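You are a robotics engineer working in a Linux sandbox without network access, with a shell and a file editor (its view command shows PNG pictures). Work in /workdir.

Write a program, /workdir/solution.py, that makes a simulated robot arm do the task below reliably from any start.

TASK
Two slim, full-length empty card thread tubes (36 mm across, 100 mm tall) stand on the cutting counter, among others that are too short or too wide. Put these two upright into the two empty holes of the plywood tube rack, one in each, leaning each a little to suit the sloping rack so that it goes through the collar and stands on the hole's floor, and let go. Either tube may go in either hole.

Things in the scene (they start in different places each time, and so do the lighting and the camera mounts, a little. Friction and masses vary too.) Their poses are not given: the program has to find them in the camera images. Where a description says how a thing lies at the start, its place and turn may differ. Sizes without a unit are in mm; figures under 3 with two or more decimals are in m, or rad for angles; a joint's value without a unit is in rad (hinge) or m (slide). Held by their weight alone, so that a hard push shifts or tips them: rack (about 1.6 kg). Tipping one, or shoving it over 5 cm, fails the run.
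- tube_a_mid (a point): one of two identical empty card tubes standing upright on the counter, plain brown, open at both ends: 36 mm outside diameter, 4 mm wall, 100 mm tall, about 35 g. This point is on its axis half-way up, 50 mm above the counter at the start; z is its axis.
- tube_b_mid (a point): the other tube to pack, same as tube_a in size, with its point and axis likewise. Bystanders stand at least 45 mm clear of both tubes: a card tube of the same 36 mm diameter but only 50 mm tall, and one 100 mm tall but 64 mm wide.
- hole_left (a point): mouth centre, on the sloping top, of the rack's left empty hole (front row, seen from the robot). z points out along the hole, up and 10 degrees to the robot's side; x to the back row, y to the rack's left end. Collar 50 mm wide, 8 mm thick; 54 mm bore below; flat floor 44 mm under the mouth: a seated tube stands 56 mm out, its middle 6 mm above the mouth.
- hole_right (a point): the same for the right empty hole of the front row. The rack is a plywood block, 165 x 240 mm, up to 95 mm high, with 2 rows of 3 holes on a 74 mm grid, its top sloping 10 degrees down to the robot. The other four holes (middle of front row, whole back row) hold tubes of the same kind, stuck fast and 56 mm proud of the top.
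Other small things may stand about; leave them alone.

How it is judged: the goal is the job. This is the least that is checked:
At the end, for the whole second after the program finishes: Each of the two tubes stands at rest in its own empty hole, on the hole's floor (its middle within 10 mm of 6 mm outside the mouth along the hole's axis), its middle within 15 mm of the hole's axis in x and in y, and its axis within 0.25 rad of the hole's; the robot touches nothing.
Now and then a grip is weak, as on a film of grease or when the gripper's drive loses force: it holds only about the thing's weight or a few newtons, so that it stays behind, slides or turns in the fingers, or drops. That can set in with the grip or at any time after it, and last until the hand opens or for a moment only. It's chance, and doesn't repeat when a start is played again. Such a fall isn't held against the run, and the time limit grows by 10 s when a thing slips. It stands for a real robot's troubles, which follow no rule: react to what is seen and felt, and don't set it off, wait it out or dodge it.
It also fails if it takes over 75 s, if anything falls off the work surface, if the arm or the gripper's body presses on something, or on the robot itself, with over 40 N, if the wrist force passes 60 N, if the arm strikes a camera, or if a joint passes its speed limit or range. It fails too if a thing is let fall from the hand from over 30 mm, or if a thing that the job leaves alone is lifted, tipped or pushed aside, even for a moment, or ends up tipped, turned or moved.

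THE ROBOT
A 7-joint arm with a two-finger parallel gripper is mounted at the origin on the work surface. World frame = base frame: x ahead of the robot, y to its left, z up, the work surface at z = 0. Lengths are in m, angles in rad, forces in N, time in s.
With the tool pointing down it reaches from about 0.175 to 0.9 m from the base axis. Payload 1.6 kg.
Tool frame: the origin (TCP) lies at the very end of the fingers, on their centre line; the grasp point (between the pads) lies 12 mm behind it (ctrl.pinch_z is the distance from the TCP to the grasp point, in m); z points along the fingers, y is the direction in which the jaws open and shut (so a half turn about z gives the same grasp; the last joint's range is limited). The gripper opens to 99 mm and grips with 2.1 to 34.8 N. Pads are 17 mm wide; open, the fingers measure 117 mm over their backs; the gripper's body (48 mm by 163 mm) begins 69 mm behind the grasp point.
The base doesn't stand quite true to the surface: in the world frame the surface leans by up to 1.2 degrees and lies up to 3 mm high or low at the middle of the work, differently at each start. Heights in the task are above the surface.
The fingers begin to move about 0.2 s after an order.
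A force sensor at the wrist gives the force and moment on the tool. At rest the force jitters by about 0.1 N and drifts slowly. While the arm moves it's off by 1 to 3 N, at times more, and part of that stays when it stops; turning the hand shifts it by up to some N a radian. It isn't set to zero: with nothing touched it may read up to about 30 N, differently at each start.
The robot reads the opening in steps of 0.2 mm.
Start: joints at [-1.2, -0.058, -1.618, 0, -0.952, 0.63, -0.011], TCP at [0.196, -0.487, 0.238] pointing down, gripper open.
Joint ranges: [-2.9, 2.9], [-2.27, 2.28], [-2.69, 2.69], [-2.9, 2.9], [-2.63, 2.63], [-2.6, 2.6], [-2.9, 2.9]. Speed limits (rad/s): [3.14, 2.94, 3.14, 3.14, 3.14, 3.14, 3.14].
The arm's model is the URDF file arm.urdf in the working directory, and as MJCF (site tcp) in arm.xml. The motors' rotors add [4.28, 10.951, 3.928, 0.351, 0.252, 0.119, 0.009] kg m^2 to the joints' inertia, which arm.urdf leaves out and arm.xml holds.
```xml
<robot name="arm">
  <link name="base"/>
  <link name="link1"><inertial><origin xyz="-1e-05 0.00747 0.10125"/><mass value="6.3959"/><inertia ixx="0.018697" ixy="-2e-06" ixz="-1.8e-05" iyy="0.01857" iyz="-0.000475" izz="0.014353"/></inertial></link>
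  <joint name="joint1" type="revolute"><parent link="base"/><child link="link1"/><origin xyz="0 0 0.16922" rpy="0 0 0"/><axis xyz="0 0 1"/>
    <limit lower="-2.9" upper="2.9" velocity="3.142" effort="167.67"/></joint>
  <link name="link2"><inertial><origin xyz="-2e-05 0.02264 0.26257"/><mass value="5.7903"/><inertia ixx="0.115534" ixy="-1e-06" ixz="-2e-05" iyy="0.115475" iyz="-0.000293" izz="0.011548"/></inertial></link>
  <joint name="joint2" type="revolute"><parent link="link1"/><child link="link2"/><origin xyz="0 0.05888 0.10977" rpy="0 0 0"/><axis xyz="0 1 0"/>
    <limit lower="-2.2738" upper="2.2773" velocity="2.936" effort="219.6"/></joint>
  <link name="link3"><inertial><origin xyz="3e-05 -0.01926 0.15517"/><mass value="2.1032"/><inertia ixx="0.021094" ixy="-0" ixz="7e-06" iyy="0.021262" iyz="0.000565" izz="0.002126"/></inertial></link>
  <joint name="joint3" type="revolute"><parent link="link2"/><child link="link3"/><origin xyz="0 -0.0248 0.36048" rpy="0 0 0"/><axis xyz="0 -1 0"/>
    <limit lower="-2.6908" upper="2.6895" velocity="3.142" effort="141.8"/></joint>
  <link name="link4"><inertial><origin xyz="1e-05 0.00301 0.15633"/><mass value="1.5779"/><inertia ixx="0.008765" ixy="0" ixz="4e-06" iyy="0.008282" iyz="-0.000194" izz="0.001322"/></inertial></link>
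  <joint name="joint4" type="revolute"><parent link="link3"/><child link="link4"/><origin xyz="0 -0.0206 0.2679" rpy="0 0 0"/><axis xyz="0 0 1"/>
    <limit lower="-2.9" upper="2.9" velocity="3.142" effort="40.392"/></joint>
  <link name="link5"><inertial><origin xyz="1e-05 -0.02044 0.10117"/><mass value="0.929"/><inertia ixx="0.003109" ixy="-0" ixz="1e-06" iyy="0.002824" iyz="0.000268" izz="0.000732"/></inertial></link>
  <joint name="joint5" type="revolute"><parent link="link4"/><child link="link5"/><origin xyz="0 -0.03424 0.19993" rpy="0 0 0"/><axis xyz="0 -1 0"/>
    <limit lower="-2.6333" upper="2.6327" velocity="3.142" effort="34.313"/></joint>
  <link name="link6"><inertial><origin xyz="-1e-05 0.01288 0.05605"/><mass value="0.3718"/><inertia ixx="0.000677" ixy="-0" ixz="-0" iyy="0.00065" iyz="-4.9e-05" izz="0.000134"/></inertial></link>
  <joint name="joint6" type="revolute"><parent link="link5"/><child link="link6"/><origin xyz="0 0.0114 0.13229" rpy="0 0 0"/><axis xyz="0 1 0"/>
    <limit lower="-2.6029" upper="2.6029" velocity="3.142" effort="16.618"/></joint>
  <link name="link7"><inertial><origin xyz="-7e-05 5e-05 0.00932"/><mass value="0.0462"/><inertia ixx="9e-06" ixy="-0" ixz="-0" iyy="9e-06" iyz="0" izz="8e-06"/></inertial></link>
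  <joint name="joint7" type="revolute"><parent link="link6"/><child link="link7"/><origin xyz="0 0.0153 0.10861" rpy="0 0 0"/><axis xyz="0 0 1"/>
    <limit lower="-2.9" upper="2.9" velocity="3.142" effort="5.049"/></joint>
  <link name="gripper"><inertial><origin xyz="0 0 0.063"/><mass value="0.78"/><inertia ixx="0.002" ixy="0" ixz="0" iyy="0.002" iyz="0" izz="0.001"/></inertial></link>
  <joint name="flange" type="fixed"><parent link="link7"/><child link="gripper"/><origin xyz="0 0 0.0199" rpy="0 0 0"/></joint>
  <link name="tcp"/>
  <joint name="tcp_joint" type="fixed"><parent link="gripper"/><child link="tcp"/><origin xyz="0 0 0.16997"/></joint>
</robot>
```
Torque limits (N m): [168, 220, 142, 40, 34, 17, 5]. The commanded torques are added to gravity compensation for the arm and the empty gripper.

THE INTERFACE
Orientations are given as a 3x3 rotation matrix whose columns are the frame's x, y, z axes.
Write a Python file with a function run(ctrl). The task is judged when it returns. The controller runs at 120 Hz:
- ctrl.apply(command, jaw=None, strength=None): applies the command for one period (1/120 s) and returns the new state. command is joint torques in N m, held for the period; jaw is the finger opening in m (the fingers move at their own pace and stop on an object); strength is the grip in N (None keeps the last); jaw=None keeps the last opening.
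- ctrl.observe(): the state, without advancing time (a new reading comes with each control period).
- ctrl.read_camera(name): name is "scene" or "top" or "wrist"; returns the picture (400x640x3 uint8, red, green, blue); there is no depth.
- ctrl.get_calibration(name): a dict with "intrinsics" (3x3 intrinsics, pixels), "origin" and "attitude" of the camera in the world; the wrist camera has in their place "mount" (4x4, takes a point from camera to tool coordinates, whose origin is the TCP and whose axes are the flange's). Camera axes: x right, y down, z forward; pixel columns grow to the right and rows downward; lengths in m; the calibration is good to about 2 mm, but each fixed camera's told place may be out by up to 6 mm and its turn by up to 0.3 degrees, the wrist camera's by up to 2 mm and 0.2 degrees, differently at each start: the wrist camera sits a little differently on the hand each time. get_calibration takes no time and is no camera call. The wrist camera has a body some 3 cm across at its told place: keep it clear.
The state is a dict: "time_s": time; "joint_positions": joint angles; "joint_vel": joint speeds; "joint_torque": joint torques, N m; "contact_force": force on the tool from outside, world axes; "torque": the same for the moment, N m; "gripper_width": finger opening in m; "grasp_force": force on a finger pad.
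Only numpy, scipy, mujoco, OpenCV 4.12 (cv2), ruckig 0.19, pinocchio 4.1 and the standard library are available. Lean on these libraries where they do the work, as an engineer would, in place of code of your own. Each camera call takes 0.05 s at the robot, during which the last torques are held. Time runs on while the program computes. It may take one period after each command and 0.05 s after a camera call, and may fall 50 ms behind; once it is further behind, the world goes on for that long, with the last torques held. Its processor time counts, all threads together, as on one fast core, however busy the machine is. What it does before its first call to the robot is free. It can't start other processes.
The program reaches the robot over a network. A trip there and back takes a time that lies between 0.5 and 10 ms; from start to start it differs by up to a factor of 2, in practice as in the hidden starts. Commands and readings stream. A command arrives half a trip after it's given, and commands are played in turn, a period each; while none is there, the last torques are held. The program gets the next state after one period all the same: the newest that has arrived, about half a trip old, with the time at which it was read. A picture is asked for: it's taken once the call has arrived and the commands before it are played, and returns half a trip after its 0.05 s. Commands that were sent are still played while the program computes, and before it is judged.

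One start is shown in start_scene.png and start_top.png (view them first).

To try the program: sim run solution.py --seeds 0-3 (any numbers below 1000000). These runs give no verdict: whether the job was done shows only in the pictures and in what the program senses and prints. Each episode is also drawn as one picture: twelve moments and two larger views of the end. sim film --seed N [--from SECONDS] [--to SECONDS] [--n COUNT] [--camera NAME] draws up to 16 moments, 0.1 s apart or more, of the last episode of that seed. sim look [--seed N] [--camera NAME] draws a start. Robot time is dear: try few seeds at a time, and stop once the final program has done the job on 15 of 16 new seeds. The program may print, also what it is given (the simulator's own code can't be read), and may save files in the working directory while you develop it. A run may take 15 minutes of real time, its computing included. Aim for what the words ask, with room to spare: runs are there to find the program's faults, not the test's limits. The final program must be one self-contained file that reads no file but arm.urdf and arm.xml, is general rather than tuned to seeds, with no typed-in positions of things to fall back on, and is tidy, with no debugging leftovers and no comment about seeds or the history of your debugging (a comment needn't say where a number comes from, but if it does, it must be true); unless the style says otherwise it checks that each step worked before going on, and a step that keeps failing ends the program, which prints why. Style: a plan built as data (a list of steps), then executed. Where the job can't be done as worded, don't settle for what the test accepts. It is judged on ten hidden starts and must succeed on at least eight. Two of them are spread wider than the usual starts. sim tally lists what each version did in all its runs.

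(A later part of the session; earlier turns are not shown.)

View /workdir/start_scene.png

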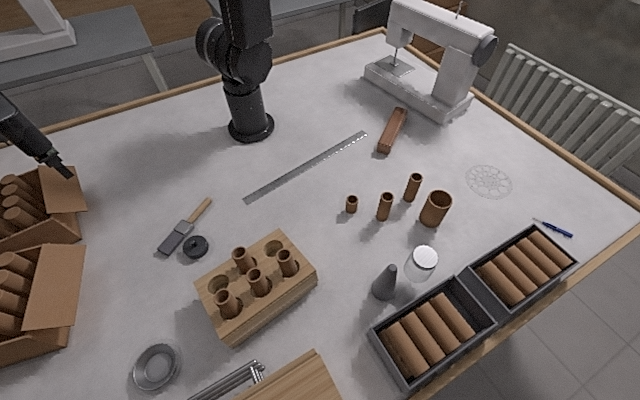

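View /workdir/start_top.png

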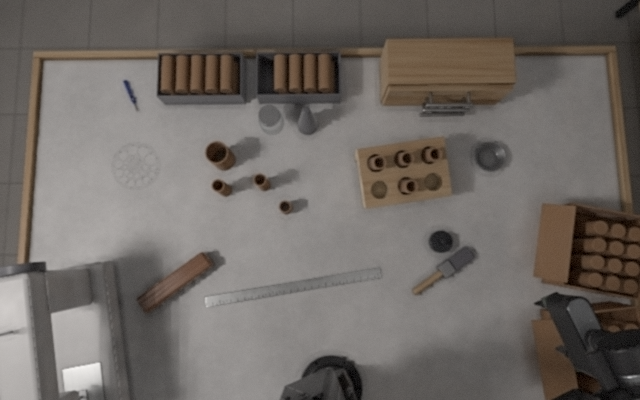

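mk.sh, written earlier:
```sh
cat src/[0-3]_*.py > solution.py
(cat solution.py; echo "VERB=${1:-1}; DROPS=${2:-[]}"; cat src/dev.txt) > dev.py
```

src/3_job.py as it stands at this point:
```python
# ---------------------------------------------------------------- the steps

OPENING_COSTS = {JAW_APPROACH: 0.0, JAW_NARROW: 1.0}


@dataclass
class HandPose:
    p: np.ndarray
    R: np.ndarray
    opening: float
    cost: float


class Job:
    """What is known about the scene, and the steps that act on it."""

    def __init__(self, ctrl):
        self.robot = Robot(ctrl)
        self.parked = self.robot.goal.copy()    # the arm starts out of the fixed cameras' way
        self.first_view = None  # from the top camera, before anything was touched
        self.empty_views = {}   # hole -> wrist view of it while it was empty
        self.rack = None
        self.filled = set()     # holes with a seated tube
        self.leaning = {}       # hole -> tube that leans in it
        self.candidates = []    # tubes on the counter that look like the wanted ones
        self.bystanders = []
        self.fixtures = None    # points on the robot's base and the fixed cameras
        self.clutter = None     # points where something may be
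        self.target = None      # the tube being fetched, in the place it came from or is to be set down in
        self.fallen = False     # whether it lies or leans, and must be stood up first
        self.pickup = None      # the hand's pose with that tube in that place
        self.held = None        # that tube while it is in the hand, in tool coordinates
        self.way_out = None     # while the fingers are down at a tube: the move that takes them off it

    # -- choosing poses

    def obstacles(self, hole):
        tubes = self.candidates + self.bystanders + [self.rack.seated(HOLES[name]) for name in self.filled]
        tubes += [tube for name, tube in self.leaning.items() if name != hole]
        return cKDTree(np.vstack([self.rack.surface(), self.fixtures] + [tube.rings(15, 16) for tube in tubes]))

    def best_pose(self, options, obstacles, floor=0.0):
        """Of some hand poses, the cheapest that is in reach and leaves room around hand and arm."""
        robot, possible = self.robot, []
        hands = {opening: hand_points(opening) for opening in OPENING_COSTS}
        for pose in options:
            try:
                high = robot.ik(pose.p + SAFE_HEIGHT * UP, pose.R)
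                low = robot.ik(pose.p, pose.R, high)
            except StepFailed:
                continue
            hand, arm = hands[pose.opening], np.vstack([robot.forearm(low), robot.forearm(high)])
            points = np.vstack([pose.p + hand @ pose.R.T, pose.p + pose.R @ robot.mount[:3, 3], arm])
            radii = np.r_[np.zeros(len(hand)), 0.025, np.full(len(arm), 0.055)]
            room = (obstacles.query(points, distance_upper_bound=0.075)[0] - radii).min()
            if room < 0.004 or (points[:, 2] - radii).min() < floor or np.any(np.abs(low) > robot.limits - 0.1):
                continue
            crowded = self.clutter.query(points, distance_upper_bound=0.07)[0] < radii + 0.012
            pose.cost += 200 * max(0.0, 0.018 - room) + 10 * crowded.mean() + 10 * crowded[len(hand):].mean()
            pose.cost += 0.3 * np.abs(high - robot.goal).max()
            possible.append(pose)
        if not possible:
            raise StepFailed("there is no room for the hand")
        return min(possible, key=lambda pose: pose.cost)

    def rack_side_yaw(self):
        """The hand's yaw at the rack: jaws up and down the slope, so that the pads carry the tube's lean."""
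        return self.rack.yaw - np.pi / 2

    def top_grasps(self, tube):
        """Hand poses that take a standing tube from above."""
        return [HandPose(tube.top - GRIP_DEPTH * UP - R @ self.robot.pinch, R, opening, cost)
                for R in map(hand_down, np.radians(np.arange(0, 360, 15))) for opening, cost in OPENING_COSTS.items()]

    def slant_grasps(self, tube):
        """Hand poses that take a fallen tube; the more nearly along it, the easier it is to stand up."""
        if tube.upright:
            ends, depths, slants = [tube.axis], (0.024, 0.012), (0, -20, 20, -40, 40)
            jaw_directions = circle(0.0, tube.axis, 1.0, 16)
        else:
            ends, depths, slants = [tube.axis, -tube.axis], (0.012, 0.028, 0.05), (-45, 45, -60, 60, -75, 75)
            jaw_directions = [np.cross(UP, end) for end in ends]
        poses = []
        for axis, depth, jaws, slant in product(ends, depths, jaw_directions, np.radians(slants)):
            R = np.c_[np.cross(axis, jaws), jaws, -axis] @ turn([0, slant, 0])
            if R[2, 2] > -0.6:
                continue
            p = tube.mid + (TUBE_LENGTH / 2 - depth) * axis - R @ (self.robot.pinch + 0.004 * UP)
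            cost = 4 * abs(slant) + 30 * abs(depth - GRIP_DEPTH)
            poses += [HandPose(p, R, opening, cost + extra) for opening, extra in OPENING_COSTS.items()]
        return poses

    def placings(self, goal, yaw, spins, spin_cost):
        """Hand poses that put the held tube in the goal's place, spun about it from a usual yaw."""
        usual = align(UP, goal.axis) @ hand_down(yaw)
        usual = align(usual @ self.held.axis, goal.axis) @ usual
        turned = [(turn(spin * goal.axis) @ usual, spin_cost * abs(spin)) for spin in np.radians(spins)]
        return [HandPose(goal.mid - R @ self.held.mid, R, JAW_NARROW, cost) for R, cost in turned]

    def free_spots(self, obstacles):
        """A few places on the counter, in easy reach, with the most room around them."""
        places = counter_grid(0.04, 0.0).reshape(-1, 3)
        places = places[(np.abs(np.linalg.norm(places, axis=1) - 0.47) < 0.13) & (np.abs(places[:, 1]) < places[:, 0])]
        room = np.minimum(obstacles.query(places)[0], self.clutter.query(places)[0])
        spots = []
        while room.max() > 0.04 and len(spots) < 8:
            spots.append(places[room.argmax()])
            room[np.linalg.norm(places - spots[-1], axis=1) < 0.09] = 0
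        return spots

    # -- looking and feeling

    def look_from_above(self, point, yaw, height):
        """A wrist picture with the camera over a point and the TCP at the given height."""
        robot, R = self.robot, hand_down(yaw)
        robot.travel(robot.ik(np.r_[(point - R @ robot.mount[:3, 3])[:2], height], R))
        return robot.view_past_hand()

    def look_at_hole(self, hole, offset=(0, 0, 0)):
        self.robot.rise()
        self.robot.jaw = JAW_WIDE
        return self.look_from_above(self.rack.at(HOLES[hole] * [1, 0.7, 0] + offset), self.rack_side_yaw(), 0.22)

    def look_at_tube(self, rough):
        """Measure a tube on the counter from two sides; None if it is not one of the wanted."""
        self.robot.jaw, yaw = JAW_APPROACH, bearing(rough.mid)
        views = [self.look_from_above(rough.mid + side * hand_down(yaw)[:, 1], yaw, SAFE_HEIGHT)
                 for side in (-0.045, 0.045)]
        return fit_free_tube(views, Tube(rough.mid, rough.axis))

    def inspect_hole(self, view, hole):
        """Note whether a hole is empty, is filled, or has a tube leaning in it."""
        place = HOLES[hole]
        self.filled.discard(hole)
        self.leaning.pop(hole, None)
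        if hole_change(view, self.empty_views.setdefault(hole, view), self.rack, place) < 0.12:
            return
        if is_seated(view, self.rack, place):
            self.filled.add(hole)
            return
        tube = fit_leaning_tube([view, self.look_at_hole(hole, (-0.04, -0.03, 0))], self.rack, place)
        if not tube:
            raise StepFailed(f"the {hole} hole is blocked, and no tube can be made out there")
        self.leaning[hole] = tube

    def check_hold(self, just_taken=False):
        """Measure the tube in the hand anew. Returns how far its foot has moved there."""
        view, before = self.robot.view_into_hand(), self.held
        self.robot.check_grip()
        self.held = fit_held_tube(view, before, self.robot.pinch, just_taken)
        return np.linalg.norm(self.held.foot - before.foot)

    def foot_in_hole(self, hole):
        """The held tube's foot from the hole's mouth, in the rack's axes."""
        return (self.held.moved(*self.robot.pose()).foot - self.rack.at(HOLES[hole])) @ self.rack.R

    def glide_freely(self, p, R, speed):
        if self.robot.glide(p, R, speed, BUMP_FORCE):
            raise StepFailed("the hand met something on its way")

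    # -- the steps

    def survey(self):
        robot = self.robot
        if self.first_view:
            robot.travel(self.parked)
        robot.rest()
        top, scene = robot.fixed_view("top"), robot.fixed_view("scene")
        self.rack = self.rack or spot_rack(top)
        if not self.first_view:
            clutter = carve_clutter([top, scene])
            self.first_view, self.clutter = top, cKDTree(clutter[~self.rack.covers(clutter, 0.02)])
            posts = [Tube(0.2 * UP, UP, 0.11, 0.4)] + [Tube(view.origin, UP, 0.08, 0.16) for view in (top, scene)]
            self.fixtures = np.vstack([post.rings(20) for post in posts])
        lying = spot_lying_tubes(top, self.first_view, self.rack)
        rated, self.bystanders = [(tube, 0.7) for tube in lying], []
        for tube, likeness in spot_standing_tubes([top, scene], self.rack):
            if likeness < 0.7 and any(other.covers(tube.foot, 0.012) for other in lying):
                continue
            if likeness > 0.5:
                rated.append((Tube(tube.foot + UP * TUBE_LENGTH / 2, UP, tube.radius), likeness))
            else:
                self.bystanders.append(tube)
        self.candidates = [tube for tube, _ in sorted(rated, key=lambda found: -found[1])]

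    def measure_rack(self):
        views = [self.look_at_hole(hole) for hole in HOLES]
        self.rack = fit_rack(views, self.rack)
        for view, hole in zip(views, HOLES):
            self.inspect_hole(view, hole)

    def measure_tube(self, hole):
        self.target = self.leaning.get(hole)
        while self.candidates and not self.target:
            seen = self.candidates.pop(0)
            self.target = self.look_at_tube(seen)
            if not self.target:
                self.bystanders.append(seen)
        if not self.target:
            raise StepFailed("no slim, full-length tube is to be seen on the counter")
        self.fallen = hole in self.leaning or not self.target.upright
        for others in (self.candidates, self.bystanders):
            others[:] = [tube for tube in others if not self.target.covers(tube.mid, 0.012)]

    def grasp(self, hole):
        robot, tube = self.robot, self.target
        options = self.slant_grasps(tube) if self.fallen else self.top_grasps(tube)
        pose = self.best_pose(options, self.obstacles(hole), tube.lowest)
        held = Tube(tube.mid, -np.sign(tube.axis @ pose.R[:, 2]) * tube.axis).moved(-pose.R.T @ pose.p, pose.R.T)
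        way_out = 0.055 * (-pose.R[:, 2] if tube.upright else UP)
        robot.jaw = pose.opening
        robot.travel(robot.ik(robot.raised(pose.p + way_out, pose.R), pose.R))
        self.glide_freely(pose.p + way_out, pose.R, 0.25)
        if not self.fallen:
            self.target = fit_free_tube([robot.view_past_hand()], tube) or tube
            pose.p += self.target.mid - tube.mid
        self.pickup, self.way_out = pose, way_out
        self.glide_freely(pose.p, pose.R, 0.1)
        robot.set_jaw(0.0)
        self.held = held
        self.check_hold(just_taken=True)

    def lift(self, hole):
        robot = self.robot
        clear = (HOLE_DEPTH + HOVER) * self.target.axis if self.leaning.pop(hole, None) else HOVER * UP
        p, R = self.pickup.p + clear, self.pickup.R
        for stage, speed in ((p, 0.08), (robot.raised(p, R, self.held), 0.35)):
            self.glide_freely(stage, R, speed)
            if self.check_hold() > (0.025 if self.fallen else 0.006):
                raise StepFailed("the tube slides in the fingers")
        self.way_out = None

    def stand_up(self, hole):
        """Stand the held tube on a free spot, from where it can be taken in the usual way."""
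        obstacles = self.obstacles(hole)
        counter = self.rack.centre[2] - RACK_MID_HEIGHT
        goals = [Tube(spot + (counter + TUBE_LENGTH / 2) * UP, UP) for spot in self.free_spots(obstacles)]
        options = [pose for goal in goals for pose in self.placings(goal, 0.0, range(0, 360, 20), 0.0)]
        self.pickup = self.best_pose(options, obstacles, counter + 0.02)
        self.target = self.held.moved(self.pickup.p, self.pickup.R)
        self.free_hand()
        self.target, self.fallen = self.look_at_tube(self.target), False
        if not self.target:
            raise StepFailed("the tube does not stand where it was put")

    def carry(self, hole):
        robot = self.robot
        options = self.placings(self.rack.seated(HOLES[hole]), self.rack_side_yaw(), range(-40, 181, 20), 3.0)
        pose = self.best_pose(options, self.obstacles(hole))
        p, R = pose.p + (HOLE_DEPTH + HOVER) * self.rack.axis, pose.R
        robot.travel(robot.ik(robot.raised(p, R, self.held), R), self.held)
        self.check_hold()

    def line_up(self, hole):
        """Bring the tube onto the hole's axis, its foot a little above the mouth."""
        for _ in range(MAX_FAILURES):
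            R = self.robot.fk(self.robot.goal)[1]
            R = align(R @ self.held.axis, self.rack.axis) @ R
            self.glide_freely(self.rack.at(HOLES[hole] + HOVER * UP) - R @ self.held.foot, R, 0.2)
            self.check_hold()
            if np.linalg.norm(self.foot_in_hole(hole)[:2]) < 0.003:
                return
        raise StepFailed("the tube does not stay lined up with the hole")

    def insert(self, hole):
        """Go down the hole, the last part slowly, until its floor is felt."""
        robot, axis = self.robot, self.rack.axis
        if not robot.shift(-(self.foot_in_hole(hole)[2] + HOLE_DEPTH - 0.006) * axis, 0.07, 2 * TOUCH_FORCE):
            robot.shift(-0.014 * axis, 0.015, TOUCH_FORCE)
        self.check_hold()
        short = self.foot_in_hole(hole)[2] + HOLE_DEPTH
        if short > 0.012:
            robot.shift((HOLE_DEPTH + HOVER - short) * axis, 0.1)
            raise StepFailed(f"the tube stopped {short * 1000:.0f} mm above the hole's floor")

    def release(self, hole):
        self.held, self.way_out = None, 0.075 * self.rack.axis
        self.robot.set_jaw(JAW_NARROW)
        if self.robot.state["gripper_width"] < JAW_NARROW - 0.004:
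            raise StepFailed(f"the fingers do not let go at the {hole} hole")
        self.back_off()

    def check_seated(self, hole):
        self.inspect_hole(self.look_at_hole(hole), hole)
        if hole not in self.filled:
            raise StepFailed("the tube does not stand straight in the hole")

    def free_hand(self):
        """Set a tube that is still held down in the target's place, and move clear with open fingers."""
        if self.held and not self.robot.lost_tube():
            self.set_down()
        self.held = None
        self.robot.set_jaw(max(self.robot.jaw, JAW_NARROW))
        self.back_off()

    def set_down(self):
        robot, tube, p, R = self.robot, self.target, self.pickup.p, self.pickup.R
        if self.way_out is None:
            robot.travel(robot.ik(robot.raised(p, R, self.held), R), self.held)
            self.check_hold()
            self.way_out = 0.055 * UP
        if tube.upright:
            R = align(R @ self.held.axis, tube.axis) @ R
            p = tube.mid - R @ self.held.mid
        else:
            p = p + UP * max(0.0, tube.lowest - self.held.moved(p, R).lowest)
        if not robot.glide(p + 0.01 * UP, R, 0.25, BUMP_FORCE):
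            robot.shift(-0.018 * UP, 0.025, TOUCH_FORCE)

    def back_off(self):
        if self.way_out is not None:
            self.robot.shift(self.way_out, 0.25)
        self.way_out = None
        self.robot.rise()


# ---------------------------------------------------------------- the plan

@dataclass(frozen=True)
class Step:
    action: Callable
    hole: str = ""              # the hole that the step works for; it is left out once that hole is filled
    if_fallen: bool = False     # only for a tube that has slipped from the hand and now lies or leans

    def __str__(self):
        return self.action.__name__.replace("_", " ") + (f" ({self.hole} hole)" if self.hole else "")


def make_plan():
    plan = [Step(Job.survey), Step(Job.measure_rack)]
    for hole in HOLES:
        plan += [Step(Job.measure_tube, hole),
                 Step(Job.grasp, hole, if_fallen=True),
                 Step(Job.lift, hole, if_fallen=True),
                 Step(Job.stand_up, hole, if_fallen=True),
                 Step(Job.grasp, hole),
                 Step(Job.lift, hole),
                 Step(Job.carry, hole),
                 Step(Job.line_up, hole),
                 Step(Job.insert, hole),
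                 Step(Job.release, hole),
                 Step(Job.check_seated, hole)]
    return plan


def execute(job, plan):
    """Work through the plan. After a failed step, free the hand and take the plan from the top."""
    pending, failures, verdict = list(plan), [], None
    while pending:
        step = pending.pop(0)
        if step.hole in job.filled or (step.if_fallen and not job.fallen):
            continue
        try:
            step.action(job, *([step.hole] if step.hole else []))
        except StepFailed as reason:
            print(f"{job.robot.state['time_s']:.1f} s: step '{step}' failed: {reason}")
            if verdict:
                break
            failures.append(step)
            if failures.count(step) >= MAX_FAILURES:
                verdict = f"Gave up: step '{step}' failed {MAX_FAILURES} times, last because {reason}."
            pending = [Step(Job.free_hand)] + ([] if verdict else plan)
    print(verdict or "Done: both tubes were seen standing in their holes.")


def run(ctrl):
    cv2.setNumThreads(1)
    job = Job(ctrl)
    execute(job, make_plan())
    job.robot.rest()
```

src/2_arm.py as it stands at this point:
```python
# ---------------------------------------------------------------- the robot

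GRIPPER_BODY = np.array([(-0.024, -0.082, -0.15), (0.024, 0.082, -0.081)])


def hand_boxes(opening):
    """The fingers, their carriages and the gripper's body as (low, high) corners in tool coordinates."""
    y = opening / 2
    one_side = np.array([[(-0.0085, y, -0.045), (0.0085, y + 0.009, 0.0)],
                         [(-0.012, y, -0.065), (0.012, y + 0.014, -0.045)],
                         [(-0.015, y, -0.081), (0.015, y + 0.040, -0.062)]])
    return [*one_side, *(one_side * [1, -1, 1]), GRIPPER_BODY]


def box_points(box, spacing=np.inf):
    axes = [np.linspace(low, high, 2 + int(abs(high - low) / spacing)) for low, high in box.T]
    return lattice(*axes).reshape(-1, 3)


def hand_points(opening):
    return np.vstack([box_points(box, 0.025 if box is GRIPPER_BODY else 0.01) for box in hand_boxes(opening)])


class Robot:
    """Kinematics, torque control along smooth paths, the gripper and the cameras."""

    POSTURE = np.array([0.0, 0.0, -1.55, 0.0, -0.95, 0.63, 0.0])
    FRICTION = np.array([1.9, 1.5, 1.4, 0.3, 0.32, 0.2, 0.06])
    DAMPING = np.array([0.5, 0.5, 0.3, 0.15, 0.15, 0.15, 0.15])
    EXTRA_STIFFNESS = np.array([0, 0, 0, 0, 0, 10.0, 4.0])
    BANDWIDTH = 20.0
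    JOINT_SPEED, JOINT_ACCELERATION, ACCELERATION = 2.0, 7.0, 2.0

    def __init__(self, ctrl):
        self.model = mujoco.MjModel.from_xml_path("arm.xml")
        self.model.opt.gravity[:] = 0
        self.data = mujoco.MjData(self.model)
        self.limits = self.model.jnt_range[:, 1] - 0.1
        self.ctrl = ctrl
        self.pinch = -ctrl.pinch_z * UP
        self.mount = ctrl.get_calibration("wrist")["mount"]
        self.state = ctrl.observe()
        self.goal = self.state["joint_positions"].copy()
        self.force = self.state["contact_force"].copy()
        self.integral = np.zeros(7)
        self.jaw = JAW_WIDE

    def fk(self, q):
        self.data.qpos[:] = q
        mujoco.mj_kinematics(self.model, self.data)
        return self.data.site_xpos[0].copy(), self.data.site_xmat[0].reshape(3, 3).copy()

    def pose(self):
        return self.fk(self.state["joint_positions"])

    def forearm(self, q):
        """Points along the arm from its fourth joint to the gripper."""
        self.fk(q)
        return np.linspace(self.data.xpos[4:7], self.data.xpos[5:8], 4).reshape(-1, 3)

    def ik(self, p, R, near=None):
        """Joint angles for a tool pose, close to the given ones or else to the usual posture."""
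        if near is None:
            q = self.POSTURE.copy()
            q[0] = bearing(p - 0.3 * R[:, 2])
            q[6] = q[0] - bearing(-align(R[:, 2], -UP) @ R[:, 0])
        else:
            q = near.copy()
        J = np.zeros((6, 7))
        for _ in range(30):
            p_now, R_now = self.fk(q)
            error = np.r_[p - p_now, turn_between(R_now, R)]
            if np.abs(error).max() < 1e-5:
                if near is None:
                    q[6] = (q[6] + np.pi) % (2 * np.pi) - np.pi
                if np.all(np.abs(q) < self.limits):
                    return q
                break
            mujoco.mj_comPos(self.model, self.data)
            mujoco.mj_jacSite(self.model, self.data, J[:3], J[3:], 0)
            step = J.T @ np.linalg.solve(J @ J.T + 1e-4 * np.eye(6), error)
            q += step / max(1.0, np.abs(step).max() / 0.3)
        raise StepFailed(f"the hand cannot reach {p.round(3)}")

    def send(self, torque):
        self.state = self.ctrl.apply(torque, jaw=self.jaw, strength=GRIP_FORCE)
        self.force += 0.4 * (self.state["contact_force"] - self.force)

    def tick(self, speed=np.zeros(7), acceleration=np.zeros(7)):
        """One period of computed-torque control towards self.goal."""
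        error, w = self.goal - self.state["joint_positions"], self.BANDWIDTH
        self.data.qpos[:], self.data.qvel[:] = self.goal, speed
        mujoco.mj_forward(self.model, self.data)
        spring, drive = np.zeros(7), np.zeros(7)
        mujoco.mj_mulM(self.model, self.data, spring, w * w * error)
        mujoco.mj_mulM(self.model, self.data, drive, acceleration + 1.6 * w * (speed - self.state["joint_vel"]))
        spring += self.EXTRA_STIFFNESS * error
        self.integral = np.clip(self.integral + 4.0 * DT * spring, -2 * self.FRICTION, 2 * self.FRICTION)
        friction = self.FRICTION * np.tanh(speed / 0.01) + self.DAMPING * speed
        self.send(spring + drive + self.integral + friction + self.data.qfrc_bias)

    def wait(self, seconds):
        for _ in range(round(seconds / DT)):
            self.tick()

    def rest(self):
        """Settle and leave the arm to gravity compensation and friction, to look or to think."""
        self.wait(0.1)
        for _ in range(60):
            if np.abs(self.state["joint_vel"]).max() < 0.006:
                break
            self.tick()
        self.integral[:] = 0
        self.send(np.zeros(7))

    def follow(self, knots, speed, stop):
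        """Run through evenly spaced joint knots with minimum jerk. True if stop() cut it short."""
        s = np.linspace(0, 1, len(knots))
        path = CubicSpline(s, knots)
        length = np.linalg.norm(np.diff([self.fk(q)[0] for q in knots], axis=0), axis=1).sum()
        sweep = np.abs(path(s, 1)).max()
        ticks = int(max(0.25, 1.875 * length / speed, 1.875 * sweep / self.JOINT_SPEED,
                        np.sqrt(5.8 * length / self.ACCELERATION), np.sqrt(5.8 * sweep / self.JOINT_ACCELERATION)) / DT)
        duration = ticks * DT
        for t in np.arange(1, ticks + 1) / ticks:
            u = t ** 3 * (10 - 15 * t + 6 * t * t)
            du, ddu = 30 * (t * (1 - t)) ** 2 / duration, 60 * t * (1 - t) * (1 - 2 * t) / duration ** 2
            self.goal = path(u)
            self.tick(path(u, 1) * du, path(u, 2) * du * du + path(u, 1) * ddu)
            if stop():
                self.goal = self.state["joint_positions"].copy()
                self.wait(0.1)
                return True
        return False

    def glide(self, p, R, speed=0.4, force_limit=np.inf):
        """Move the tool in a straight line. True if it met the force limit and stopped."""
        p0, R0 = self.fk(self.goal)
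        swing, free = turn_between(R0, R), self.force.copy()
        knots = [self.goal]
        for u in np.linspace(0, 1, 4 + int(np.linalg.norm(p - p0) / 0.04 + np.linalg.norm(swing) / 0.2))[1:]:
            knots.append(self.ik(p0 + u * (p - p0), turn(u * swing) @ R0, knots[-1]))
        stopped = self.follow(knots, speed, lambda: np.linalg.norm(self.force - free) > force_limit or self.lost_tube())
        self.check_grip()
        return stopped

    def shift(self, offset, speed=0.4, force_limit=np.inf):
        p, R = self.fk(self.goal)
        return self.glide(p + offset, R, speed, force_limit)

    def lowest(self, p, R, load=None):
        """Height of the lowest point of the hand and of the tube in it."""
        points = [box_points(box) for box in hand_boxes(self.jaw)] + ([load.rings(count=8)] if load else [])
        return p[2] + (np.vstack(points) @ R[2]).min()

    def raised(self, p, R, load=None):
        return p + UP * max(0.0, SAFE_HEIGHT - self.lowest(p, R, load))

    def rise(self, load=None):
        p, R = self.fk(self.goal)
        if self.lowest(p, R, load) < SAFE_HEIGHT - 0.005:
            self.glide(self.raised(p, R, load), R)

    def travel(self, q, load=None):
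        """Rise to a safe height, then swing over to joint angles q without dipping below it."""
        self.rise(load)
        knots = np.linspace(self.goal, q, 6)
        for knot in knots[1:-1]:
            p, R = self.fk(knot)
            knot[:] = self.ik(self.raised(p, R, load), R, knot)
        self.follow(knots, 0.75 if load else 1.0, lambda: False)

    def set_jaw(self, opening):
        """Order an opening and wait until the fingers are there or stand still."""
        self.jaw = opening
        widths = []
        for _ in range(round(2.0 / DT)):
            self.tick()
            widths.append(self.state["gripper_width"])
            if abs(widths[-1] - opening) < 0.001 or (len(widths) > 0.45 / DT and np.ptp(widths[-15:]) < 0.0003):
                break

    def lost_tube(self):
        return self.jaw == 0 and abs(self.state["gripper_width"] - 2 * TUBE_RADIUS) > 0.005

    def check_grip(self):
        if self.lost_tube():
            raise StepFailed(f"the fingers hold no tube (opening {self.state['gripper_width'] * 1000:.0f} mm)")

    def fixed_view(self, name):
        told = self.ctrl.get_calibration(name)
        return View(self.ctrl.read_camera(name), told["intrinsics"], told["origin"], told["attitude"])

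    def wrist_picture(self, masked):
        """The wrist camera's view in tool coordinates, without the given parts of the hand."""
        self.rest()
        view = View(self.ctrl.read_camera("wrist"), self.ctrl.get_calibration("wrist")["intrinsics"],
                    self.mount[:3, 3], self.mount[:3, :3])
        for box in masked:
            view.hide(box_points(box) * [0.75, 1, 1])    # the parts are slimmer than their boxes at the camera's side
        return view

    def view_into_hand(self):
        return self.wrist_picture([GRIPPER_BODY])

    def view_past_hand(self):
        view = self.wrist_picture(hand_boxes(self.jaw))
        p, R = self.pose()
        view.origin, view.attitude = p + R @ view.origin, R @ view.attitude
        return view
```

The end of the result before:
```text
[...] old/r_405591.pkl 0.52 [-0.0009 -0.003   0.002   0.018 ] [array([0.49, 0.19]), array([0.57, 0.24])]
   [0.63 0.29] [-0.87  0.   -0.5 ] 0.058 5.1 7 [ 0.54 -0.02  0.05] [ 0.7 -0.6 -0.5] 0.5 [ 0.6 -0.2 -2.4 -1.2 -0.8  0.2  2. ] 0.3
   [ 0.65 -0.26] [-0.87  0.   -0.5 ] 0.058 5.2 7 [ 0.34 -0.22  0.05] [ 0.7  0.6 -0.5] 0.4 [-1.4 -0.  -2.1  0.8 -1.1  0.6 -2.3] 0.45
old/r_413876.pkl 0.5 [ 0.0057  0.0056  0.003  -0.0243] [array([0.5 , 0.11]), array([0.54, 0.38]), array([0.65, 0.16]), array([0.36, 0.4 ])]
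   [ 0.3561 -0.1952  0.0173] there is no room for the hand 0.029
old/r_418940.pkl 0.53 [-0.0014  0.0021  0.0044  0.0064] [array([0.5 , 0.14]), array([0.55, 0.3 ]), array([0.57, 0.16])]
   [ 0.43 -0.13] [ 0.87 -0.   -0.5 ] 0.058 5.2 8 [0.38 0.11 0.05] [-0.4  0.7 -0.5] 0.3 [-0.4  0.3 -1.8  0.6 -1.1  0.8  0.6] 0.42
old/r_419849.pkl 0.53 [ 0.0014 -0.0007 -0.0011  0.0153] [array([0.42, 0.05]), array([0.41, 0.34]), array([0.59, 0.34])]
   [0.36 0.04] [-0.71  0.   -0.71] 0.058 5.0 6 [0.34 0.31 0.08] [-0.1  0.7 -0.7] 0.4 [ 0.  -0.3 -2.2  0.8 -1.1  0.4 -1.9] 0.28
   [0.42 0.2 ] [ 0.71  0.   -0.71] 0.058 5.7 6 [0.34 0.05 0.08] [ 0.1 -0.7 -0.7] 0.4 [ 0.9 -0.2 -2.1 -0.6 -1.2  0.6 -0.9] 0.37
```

```bash
cd /workdir; sed -i 's/(np.abs(places\[:, 1\]) < places\[:, 0\])\]/(np.abs(bearing(places.T)) < 0.6)]/' src/3_job.py; sh mk.sh; cat > tl3.py <<'E'
exec(open('tl.py').read().split("F=pickle")[0])
for k in (413876,384586):
    F=pickle.load(open(f'old/r_{k}.pkl','rb'))['fits']; j=Job(C(F)); j.survey(); j.rack=Rack(F[1][4]); j.candidates=j.candidates[2:]; ob=j.obstacles('left'); r=j.robot
    f=[f for f in F if f[0]=='fit_free_tube' and f[4][2]<.03][0]; t=Tube(f[4][:3],unit(f[3][0][32:].mean(0)-f[3][0][:32].mean(0)))
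    for p in j.slant_grasps(t)[1::2]:
        try: h=r.ik(p.p+.175*UP,p.R); l=r.ik(p.p,p.R,h)
        except StepFailed: print('ik',p.R[:,2].round(1)); continue
        P=p.p+hand_points(p.opening)@p.R.T; d=ob.query(P)[0]
        print(p.R[:,2].round(1),l.round(1),d.min().round(3),hand_points(p.opening)[d.argmin()].round(3),(ob.query(np.vstack([r.forearm(l),r.forearm(h)]))[0].min()-.055).round(3),(P[:,2].min()-t.lowest).round(4))
E
python3 tl3.py
```

```text
ik [ 0.5 -0.5 -0.7]
ik [ 0.4 -0.4 -0.9]
[ 0.2 -0.2 -1. ] [-0.4 -0.5 -2.5 -0.1 -0.9  0.1 -2.7] 0.056 [ 0.015 -0.064 -0.062] 0.021 0.0081
ik [ 0.5 -0.5 -0.7]
ik [ 0.4 -0.4 -0.9]
[ 0.2 -0.2 -1. ] [-0.4 -0.5 -2.5 -0.1 -0.9  0.1  0.5] 0.056 [-0.015  0.064 -0.062] 0.021 0.0081
ik [ 0.5 -0.5 -0.7]
ik [ 0.4 -0.4 -0.9]
[ 0.2 -0.2 -1. ] [-0.4 -0.5 -2.4 -0.1 -0.9  0.1 -2.7] 0.042 [ 0.015 -0.064 -0.062] 0.029 0.0081
ik [ 0.5 -0.5 -0.7]
ik [ 0.4 -0.4 -0.9]
[ 0.2 -0.2 -1. ] [-0.4 -0.5 -2.4 -0.1 -0.9  0.1  0.5] 0.042 [-0.015  0.064 -0.062] 0.029 0.0081
ik [ 0.5 -0.5 -0.7]
ik [ 0.4 -0.4 -0.9]
[ 0.2 -0.2 -1. ] [-0.4 -0.4 -2.4 -0.1 -0.8  0.1 -2.7] 0.026 [ 0.015 -0.064 -0.062] 0.044 0.0081
ik [ 0.5 -0.5 -0.7]
ik [ 0.4 -0.4 -0.9]
[ 0.2 -0.2 -1. ] [-0.4 -0.4 -2.4 -0.1 -0.8  0.1  0.4] 0.026 [-0.015  0.064 -0.062] 0.044 0.0081
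ik [-0.5  0.5 -0.7]
ik [-0.4  0.4 -0.9]
ik [-0.2  0.2 -1. ]
[-0.5  0.5 -0.7] [-0.6  0.6 -1.4  0.1 -1.   0.9  0.1] 0.001 [ 0.008  0.048 -0.062] -0.015 0.0062
[-0.4  0.4 -0.9] [-0.6  0.4 -1.6  0.1 -0.9  0.7  0.2] 0.0 [-0.008  0.048 -0.062] -0.001 0.0068
[-0.2  0.2 -1. ] [-0.6  0.2 -1.8  0.1 -0.9  0.5  0.2] 0.002 [-0.008  0.064 -0.062] 0.025 0.0081
ik [-0.5  0.5 -0.7]
ik [-0.4  0.4 -0.9]
ik [-0.2  0.2 -1. ]
[-0.5  0.5 -0.7] [-0.6  0.6 -1.5  0.1 -1.   0.9  0.1] 0.0 [-0.012  0.038 -0.065] -0.023 0.0062
[-0.4  0.4 -0.9] [-0.6  0.4 -1.7  0.1 -0.9  0.7  0.2] 0.001 [-0.024  0.059 -0.081] 0.001 0.0068
[-0.2  0.2 -1. ] [-0.6  0.1 -1.9  0.1 -0.9  0.5  0.2] 0.002 [-0.015  0.064 -0.062] 0.033 0.0081
ik [-0.5  0.5 -0.7]
ik [-0.4  0.4 -0.9]
ik [-0.2  0.2 -1. ]
[-0.5  0.5 -0.7] [-0.6  0.6 -1.5  0.1 -1.   0.8  0.1] 0.001 [-0.008  0.064 -0.062] -0.026 0.0062
[-0.4  0.4 -0.9] [-0.6  0.3 -1.7  0.1 -0.9  0.7  0.2] 0.0 [-0.015  0.064 -0.072] 0.007 0.0068
[-0.2  0.2 -1. ] [-0.6  0.1 -1.9  0.1 -0.9  0.5  0.2] 0.007 [-0.015  0.064 -0.062] 0.045 0.0081
[-0.7 -0.1 -0.7] [ 0.1  0.8 -1.2  0.  -0.9  1.   0. ] 0.002 [ 0.     0.082 -0.127] 0.02 0.0061
[-0.5 -0.1 -0.9] [ 0.1  0.6 -1.4  0.  -0.9  0.8  0. ] 0.003 [ 0.024 -0.082 -0.081] 0.033 0.0067
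[-0.3 -0.  -1. ] [ 0.1  0.4 -1.6  0.  -0.8  0.6  0. ] 0.004 [ 0.    -0.082 -0.081] 0.055 0.008
ik [-0.7 -0.1 -0.7]
ik [-0.5 -0.1 -0.9]
ik [-0.3 -0.  -1. ]
[-0.7 -0.1 -0.7] [ 0.1  0.8 -1.2  0.  -0.9  1.   0. ] 0.003 [-0.024  0.082 -0.127] 0.014 0.0061
[-0.5 -0.1 -0.9] [ 0.1  0.6 -1.4  0.  -0.9  0.8  0. ] 0.003 [ 0.    -0.082 -0.081] 0.034 0.0067
[-0.3 -0.  -1. ] [ 0.1  0.3 -1.7  0.  -0.8  0.6  0. ] 0.002 [ 0.    -0.082 -0.081] 0.061 0.008
ik [-0.7 -0.1 -0.7]
ik [-0.5 -0.1 -0.9]
ik [-0.3 -0.  -1. ]
[-0.7 -0.1 -0.7] [ 0.1  0.7 -1.3  0.  -0.9  1.   0. ] 0.003 [ 0.    -0.082 -0.081] 0.011 0.0061
[-0.5 -0.1 -0.9] [ 0.1  0.5 -1.5  0.  -0.9  0.7  0. ] 0.002 [ 0.    -0.082 -0.081] 0.038 0.0067
[-0.3 -0.  -1. ] [ 0.1  0.3 -1.7  0.  -0.9  0.5  0. ] 0.001 [-0.024 -0.082 -0.081] 0.062 0.008
ik [-0.7 -0.1 -0.7]
ik [-0.5 -0.1 -0.9]
ik [-0.3 -0.  -1. ]
ik [ 0.7  0.1 -0.7]
[ 0.5  0.1 -0.9] [ 0.2 -0.5 -2.5 -0.  -0.7 -0.1  0.1] 0.0 [ 0.    -0.048 -0.062] -0.004 0.0067
[ 0.3  0.  -1. ] [ 0.1 -0.3 -2.3 -0.  -0.8  0.1  0. ] 0.001 [-0.015 -0.056 -0.062] 0.06 0.008
ik [ 0.7  0.1 -0.7]
ik [ 0.5  0.1 -0.9]
ik [ 0.3  0.  -1. ]
ik [ 0.7  0.1 -0.7]
[ 0.5  0.1 -0.9] [ 0.2 -0.4 -2.5 -0.  -0.7 -0.1  0.1] 0.001 [ 0.024 -0.082 -0.081] 0.007 0.0067
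[ 0.3  0.  -1. ] [ 0.1 -0.2 -2.3 -0.  -0.8  0.1  0. ] 0.002 [ 0.    -0.056 -0.062] 0.065 0.008
ik [ 0.7  0.1 -0.7]
ik [ 0.5  0.1 -0.9]
ik [ 0.3  0.  -1. ]
ik [ 0.7  0.1 -0.7]
[ 0.5  0.1 -0.9] [ 0.2 -0.4 -2.4 -0.  -0.7 -0.1  0.1] 0.001 [ 0.    -0.064 -0.062] 0.025 0.0067
[ 0.3  0.  -1. ] [ 0.1 -0.2 -2.2 -0.  -0.7  0.1  0. ] 0.001 [ 0.015 -0.064 -0.072] 0.062 0.008
ik [ 0.7  0.1 -0.7]
ik [ 0.5  0.1 -0.9]
ik [ 0.3  0.  -1. ]
```

```bash
cd /workdir; python3 - <<'E'
def rep(s,a,b):
    assert a in s,a; return s.replace(a,b)
s=open('src/3_job.py').read()
s=rep(s,'''            if R[2, 2] > -0.6:
                continue
            p = tube.mid + (TUBE_LENGTH / 2 - depth) * axis - R @ (self.robot.pinch + 0.004 * UP)
            cost = 4 * abs(slant) + 30 * abs(depth - GRIP_DEPTH)
            poses += [''','''            p = tube.mid + (TUBE_LENGTH / 2 - depth) * axis - R @ (self.robot.pinch + 0.004 * UP)
            camera_over_foot = (p + R @ self.robot.mount[:3, 3] - tube.mid) @ axis + TUBE_LENGTH / 2
            if R[2, 2] < -0.6 and camera_over_foot > 0.05:
                cost = 4 * abs(slant) + 30 * abs(depth - GRIP_DEPTH)
                poses += [''')
s=rep(s,"robot.limits - 0.1)","robot.limits - 0.04)")
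open('src/3_job.py','w').write(s)
E
sed -i 's/jnt_range\[:, 1\] - 0.1/jnt_range[:, 1] - 0.07/' src/2_arm.py
sh mk.sh 0 "[('carry',1,.6),('lift',2,1.25),('carry',1,1.1),('line_up',2,.0),('carry',2,.6),('insert',1,0)]"; sim run dev.py --seeds 10-13
```

```text
seed 10: ran (58.91 s, 5.95 s of it while the program computed)
  peaks (forces smoothed over 0.04 s; joint_speed as a share of its limit): {'wrist_N': 5.07, 'joint_speed': 0.64}
  printed:
    key 418940
        tubes [([0.5, 0.14], 0.0175, 0.1, 0.97), ([0.55, 0.3], 0.0175, 0.1, 0.93), ([0.57, 0.16], 0.0175, 0.05, 0.65), ([0.47, 0.28], 0.032, 0.1, 0.47)] rack [ 0.572  -0.212   0.0807 -0.1396]
    INJECT ('carry', 1, 1.1) 11.1917
    11.7 s: step 'carry (right hole)' failed: the fingers hold no tube (opening 42 mm)
        lying [(array([ 0.432 , -0.096 ,  0.0175]), array([-0.766 ,  0.6428,  0.    ]))]
        tubes [([0.55, 0.3], 0.0175, 0.1, 0.93), ([0.57, 0.16], 0.0175, 0.05, 0.65), ([0.41, -0.07], 0.0175, 0.05, 0.54), ([0.46, -0.11], 0.0175, 0.05, 0.48)] rack [ 0.5735 -0.2141  0.0763 -0.1458]
         foot [ 0.0004 -0.0001 -0.0432]
         foot [ 0.0004  0.     -0.0436]
    Done: both tubes were seen standing in their holes.
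seed 11: ran (68.02 s, 6.47 s of it while the program computed)
  peaks (forces smoothed over 0.04 s; joint_speed as a share of its limit): {'wrist_N': 6.3, 'joint_speed': 0.64}
  printed:
    key 362124
        tubes [([0.54, 0.33], 0.0175, 0.1, 0.96), ([0.66, 0.04], 0.0175, 0.1, 0.92), ([0.47, 0.14], 0.0175, 0.05, 0.54), ([0.65, 0.35], 0.032, 0.1, 0.48)] rack [ 0.468  -0.172   0.0807 -0.2094]
    INJECT ('carry', 1, 0.6) 11.675
    13.6 s: step 'carry (right hole)' failed: the fingers hold no tube (opening 0 mm)
        lying [(array([0.648 , 0.184 , 0.0175]), array([-0.9397,  0.342 ,  0.    ]))]
        tubes [([0.66, 0.04], 0.0175, 0.1, 0.92), ([0.47, 0.14], 0.0175, 0.05, 0.54), ([0.65, 0.35], 0.032, 0.1, 0.48), ([0.3, 0.32], 0.0175, 0.05, 0.47)] rack [ 0.4736 -0.1702  0.0752 -0.1905]
         foot [ 0.0003  0.     -0.0432]
         foot [ 0.0003 -0.     -0.0438]
    Done: both tubes were seen standing in their holes.
seed 12: ran (61.89 s, 7.82 s of it while the program computed)
  peaks (forces smoothed over 0.04 s; joint_speed as a share of its limit): {'wrist_N': 6.72, 'joint_speed': 0.64}
  printed:
    key 368187
        tubes [([0.51, 0.16], 0.0175, 0.1, 0.98), ([0.63, 0.31], 0.0175, 0.1, 0.93), ([0.51, 0.3], 0.0175, 0.05, 0.5), ([0.63, 0.19], 0.032, 0.1, 0.47)] rack [ 0.468  -0.032   0.0807 -0.1396]
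         foot [ 0.0004  0.     -0.0424]
    INJECT ('line_up', 2, 0.0) 28.6333
    29.0 s: step 'line up (left hole)' failed: the fingers hold no tube (opening 42 mm)
        tubes [([0.51, 0.3], 0.0175, 0.05, 0.5), ([0.63, 0.19], 0.032, 0.1, 0.47), ([0.36, 0.44], 0.0175, 0.05, 0.43), ([0.84, -0.01], 0.0175, 0.1, 0.4)] rack [ 0.468  -0.0363  0.0798 -0.1298]
         foot [ 0.0002 -0.     -0.0442]
    Done: both tubes were seen standing in their holes.
seed 13: ran (55.02 s, 5.15 s of it while the program computed)
  peaks (forces smoothed over 0.04 s; joint_speed as a share of its limit): {'wrist_N': 23.14, 'joint_speed': 0.64}
  printed:
    key 413876
        tubes [([0.5, 0.11], 0.0175, 0.1, 0.98), ([0.54, 0.38], 0.0175, 0.1, 0.88), ([0.65, 0.16], 0.0175, 0.05, 0.56), ([0.36, 0.4], 0.0175, 0.1, 0.54)] rack [ 0.524  -0.252   0.0807  0.0698]
    INJECT ('carry', 1, 1.1) 10.8417
    11.3 s: step 'carry (right hole)' failed: the fingers hold no tube (opening 42 mm)
        lying [(array([ 0.38  , -0.284 ,  0.0175]), array([-0.766 ,  0.6428,  0.    ]))]
        tubes [([0.54, 0.38], 0.0175, 0.1, 0.88), ([0.65, 0.16], 0.0175, 0.05, 0.57), ([0.36, 0.4], 0.0175, 0.1, 0.53), ([0.63, 0.32], 0.032, 0.1, 0.49)] rack [ 0.5183 -0.2576  0.0778  0.094 ]
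         foot [ 0.0003 -0.0003 -0.044 ]
         force grasp 35.1583 33.1 9.0
    35.2 s: step 'grasp (left hole)' failed: the hand met something on its way
        lying [(array([ 0.384 , -0.288 ,  0.0175]), array([-0.766 ,  0.6428,  0.    ]))]
        tubes [([0.65, 0.16], 0.0175, 0.05, 0.57), ([0.36, 0.4], 0.0175, 0.1, 0.54), ([0.63, 0.32], 0.032, 0.1, 0.49), ([0.28, 0.48], 0.0175, 0.1, 0.45)] rack [ 0.5183 -0.2575  0.0777  0.0935]
         force grasp 43.85 31.7 9.0
    43.9 s: step 'grasp (left hole)' failed: the hand met something on its way
        lying [(array([ 0.384 , -0.288 ,  0.0175]), array([-0.766 ,  0.6428,  0.    ]))]
        tubes [([0.65, 0.16], 0.0175, 0.05, 0.57), ([0.36, 0.4], 0.0175, 0.1, 0.54), ([0.63, 0.32], 0.032, 0.1, 0.49), ([0.28, 0.48], 0.0175, 0.1, 0.44)] rack [ 0.5183 -0.2576  0.0776  0.0934]
         force grasp 52.5583 32.6 9.0
    52.6 s: step 'grasp (left hole)' failed: the hand met something on its way
    Gave up: step 'grasp (left hole)' failed 3 times, last because the hand met something on its way.
seed 10 drawn, picture: /workdir/pics/film_21_10.png
seed 11 drawn, picture: /workdir/pics/film_21_11.png
seed 12 drawn, picture: /workdir/pics/film_21_12.png
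seed 13 drawn, picture: /workdir/pics/film_21_13.png
4 run
```

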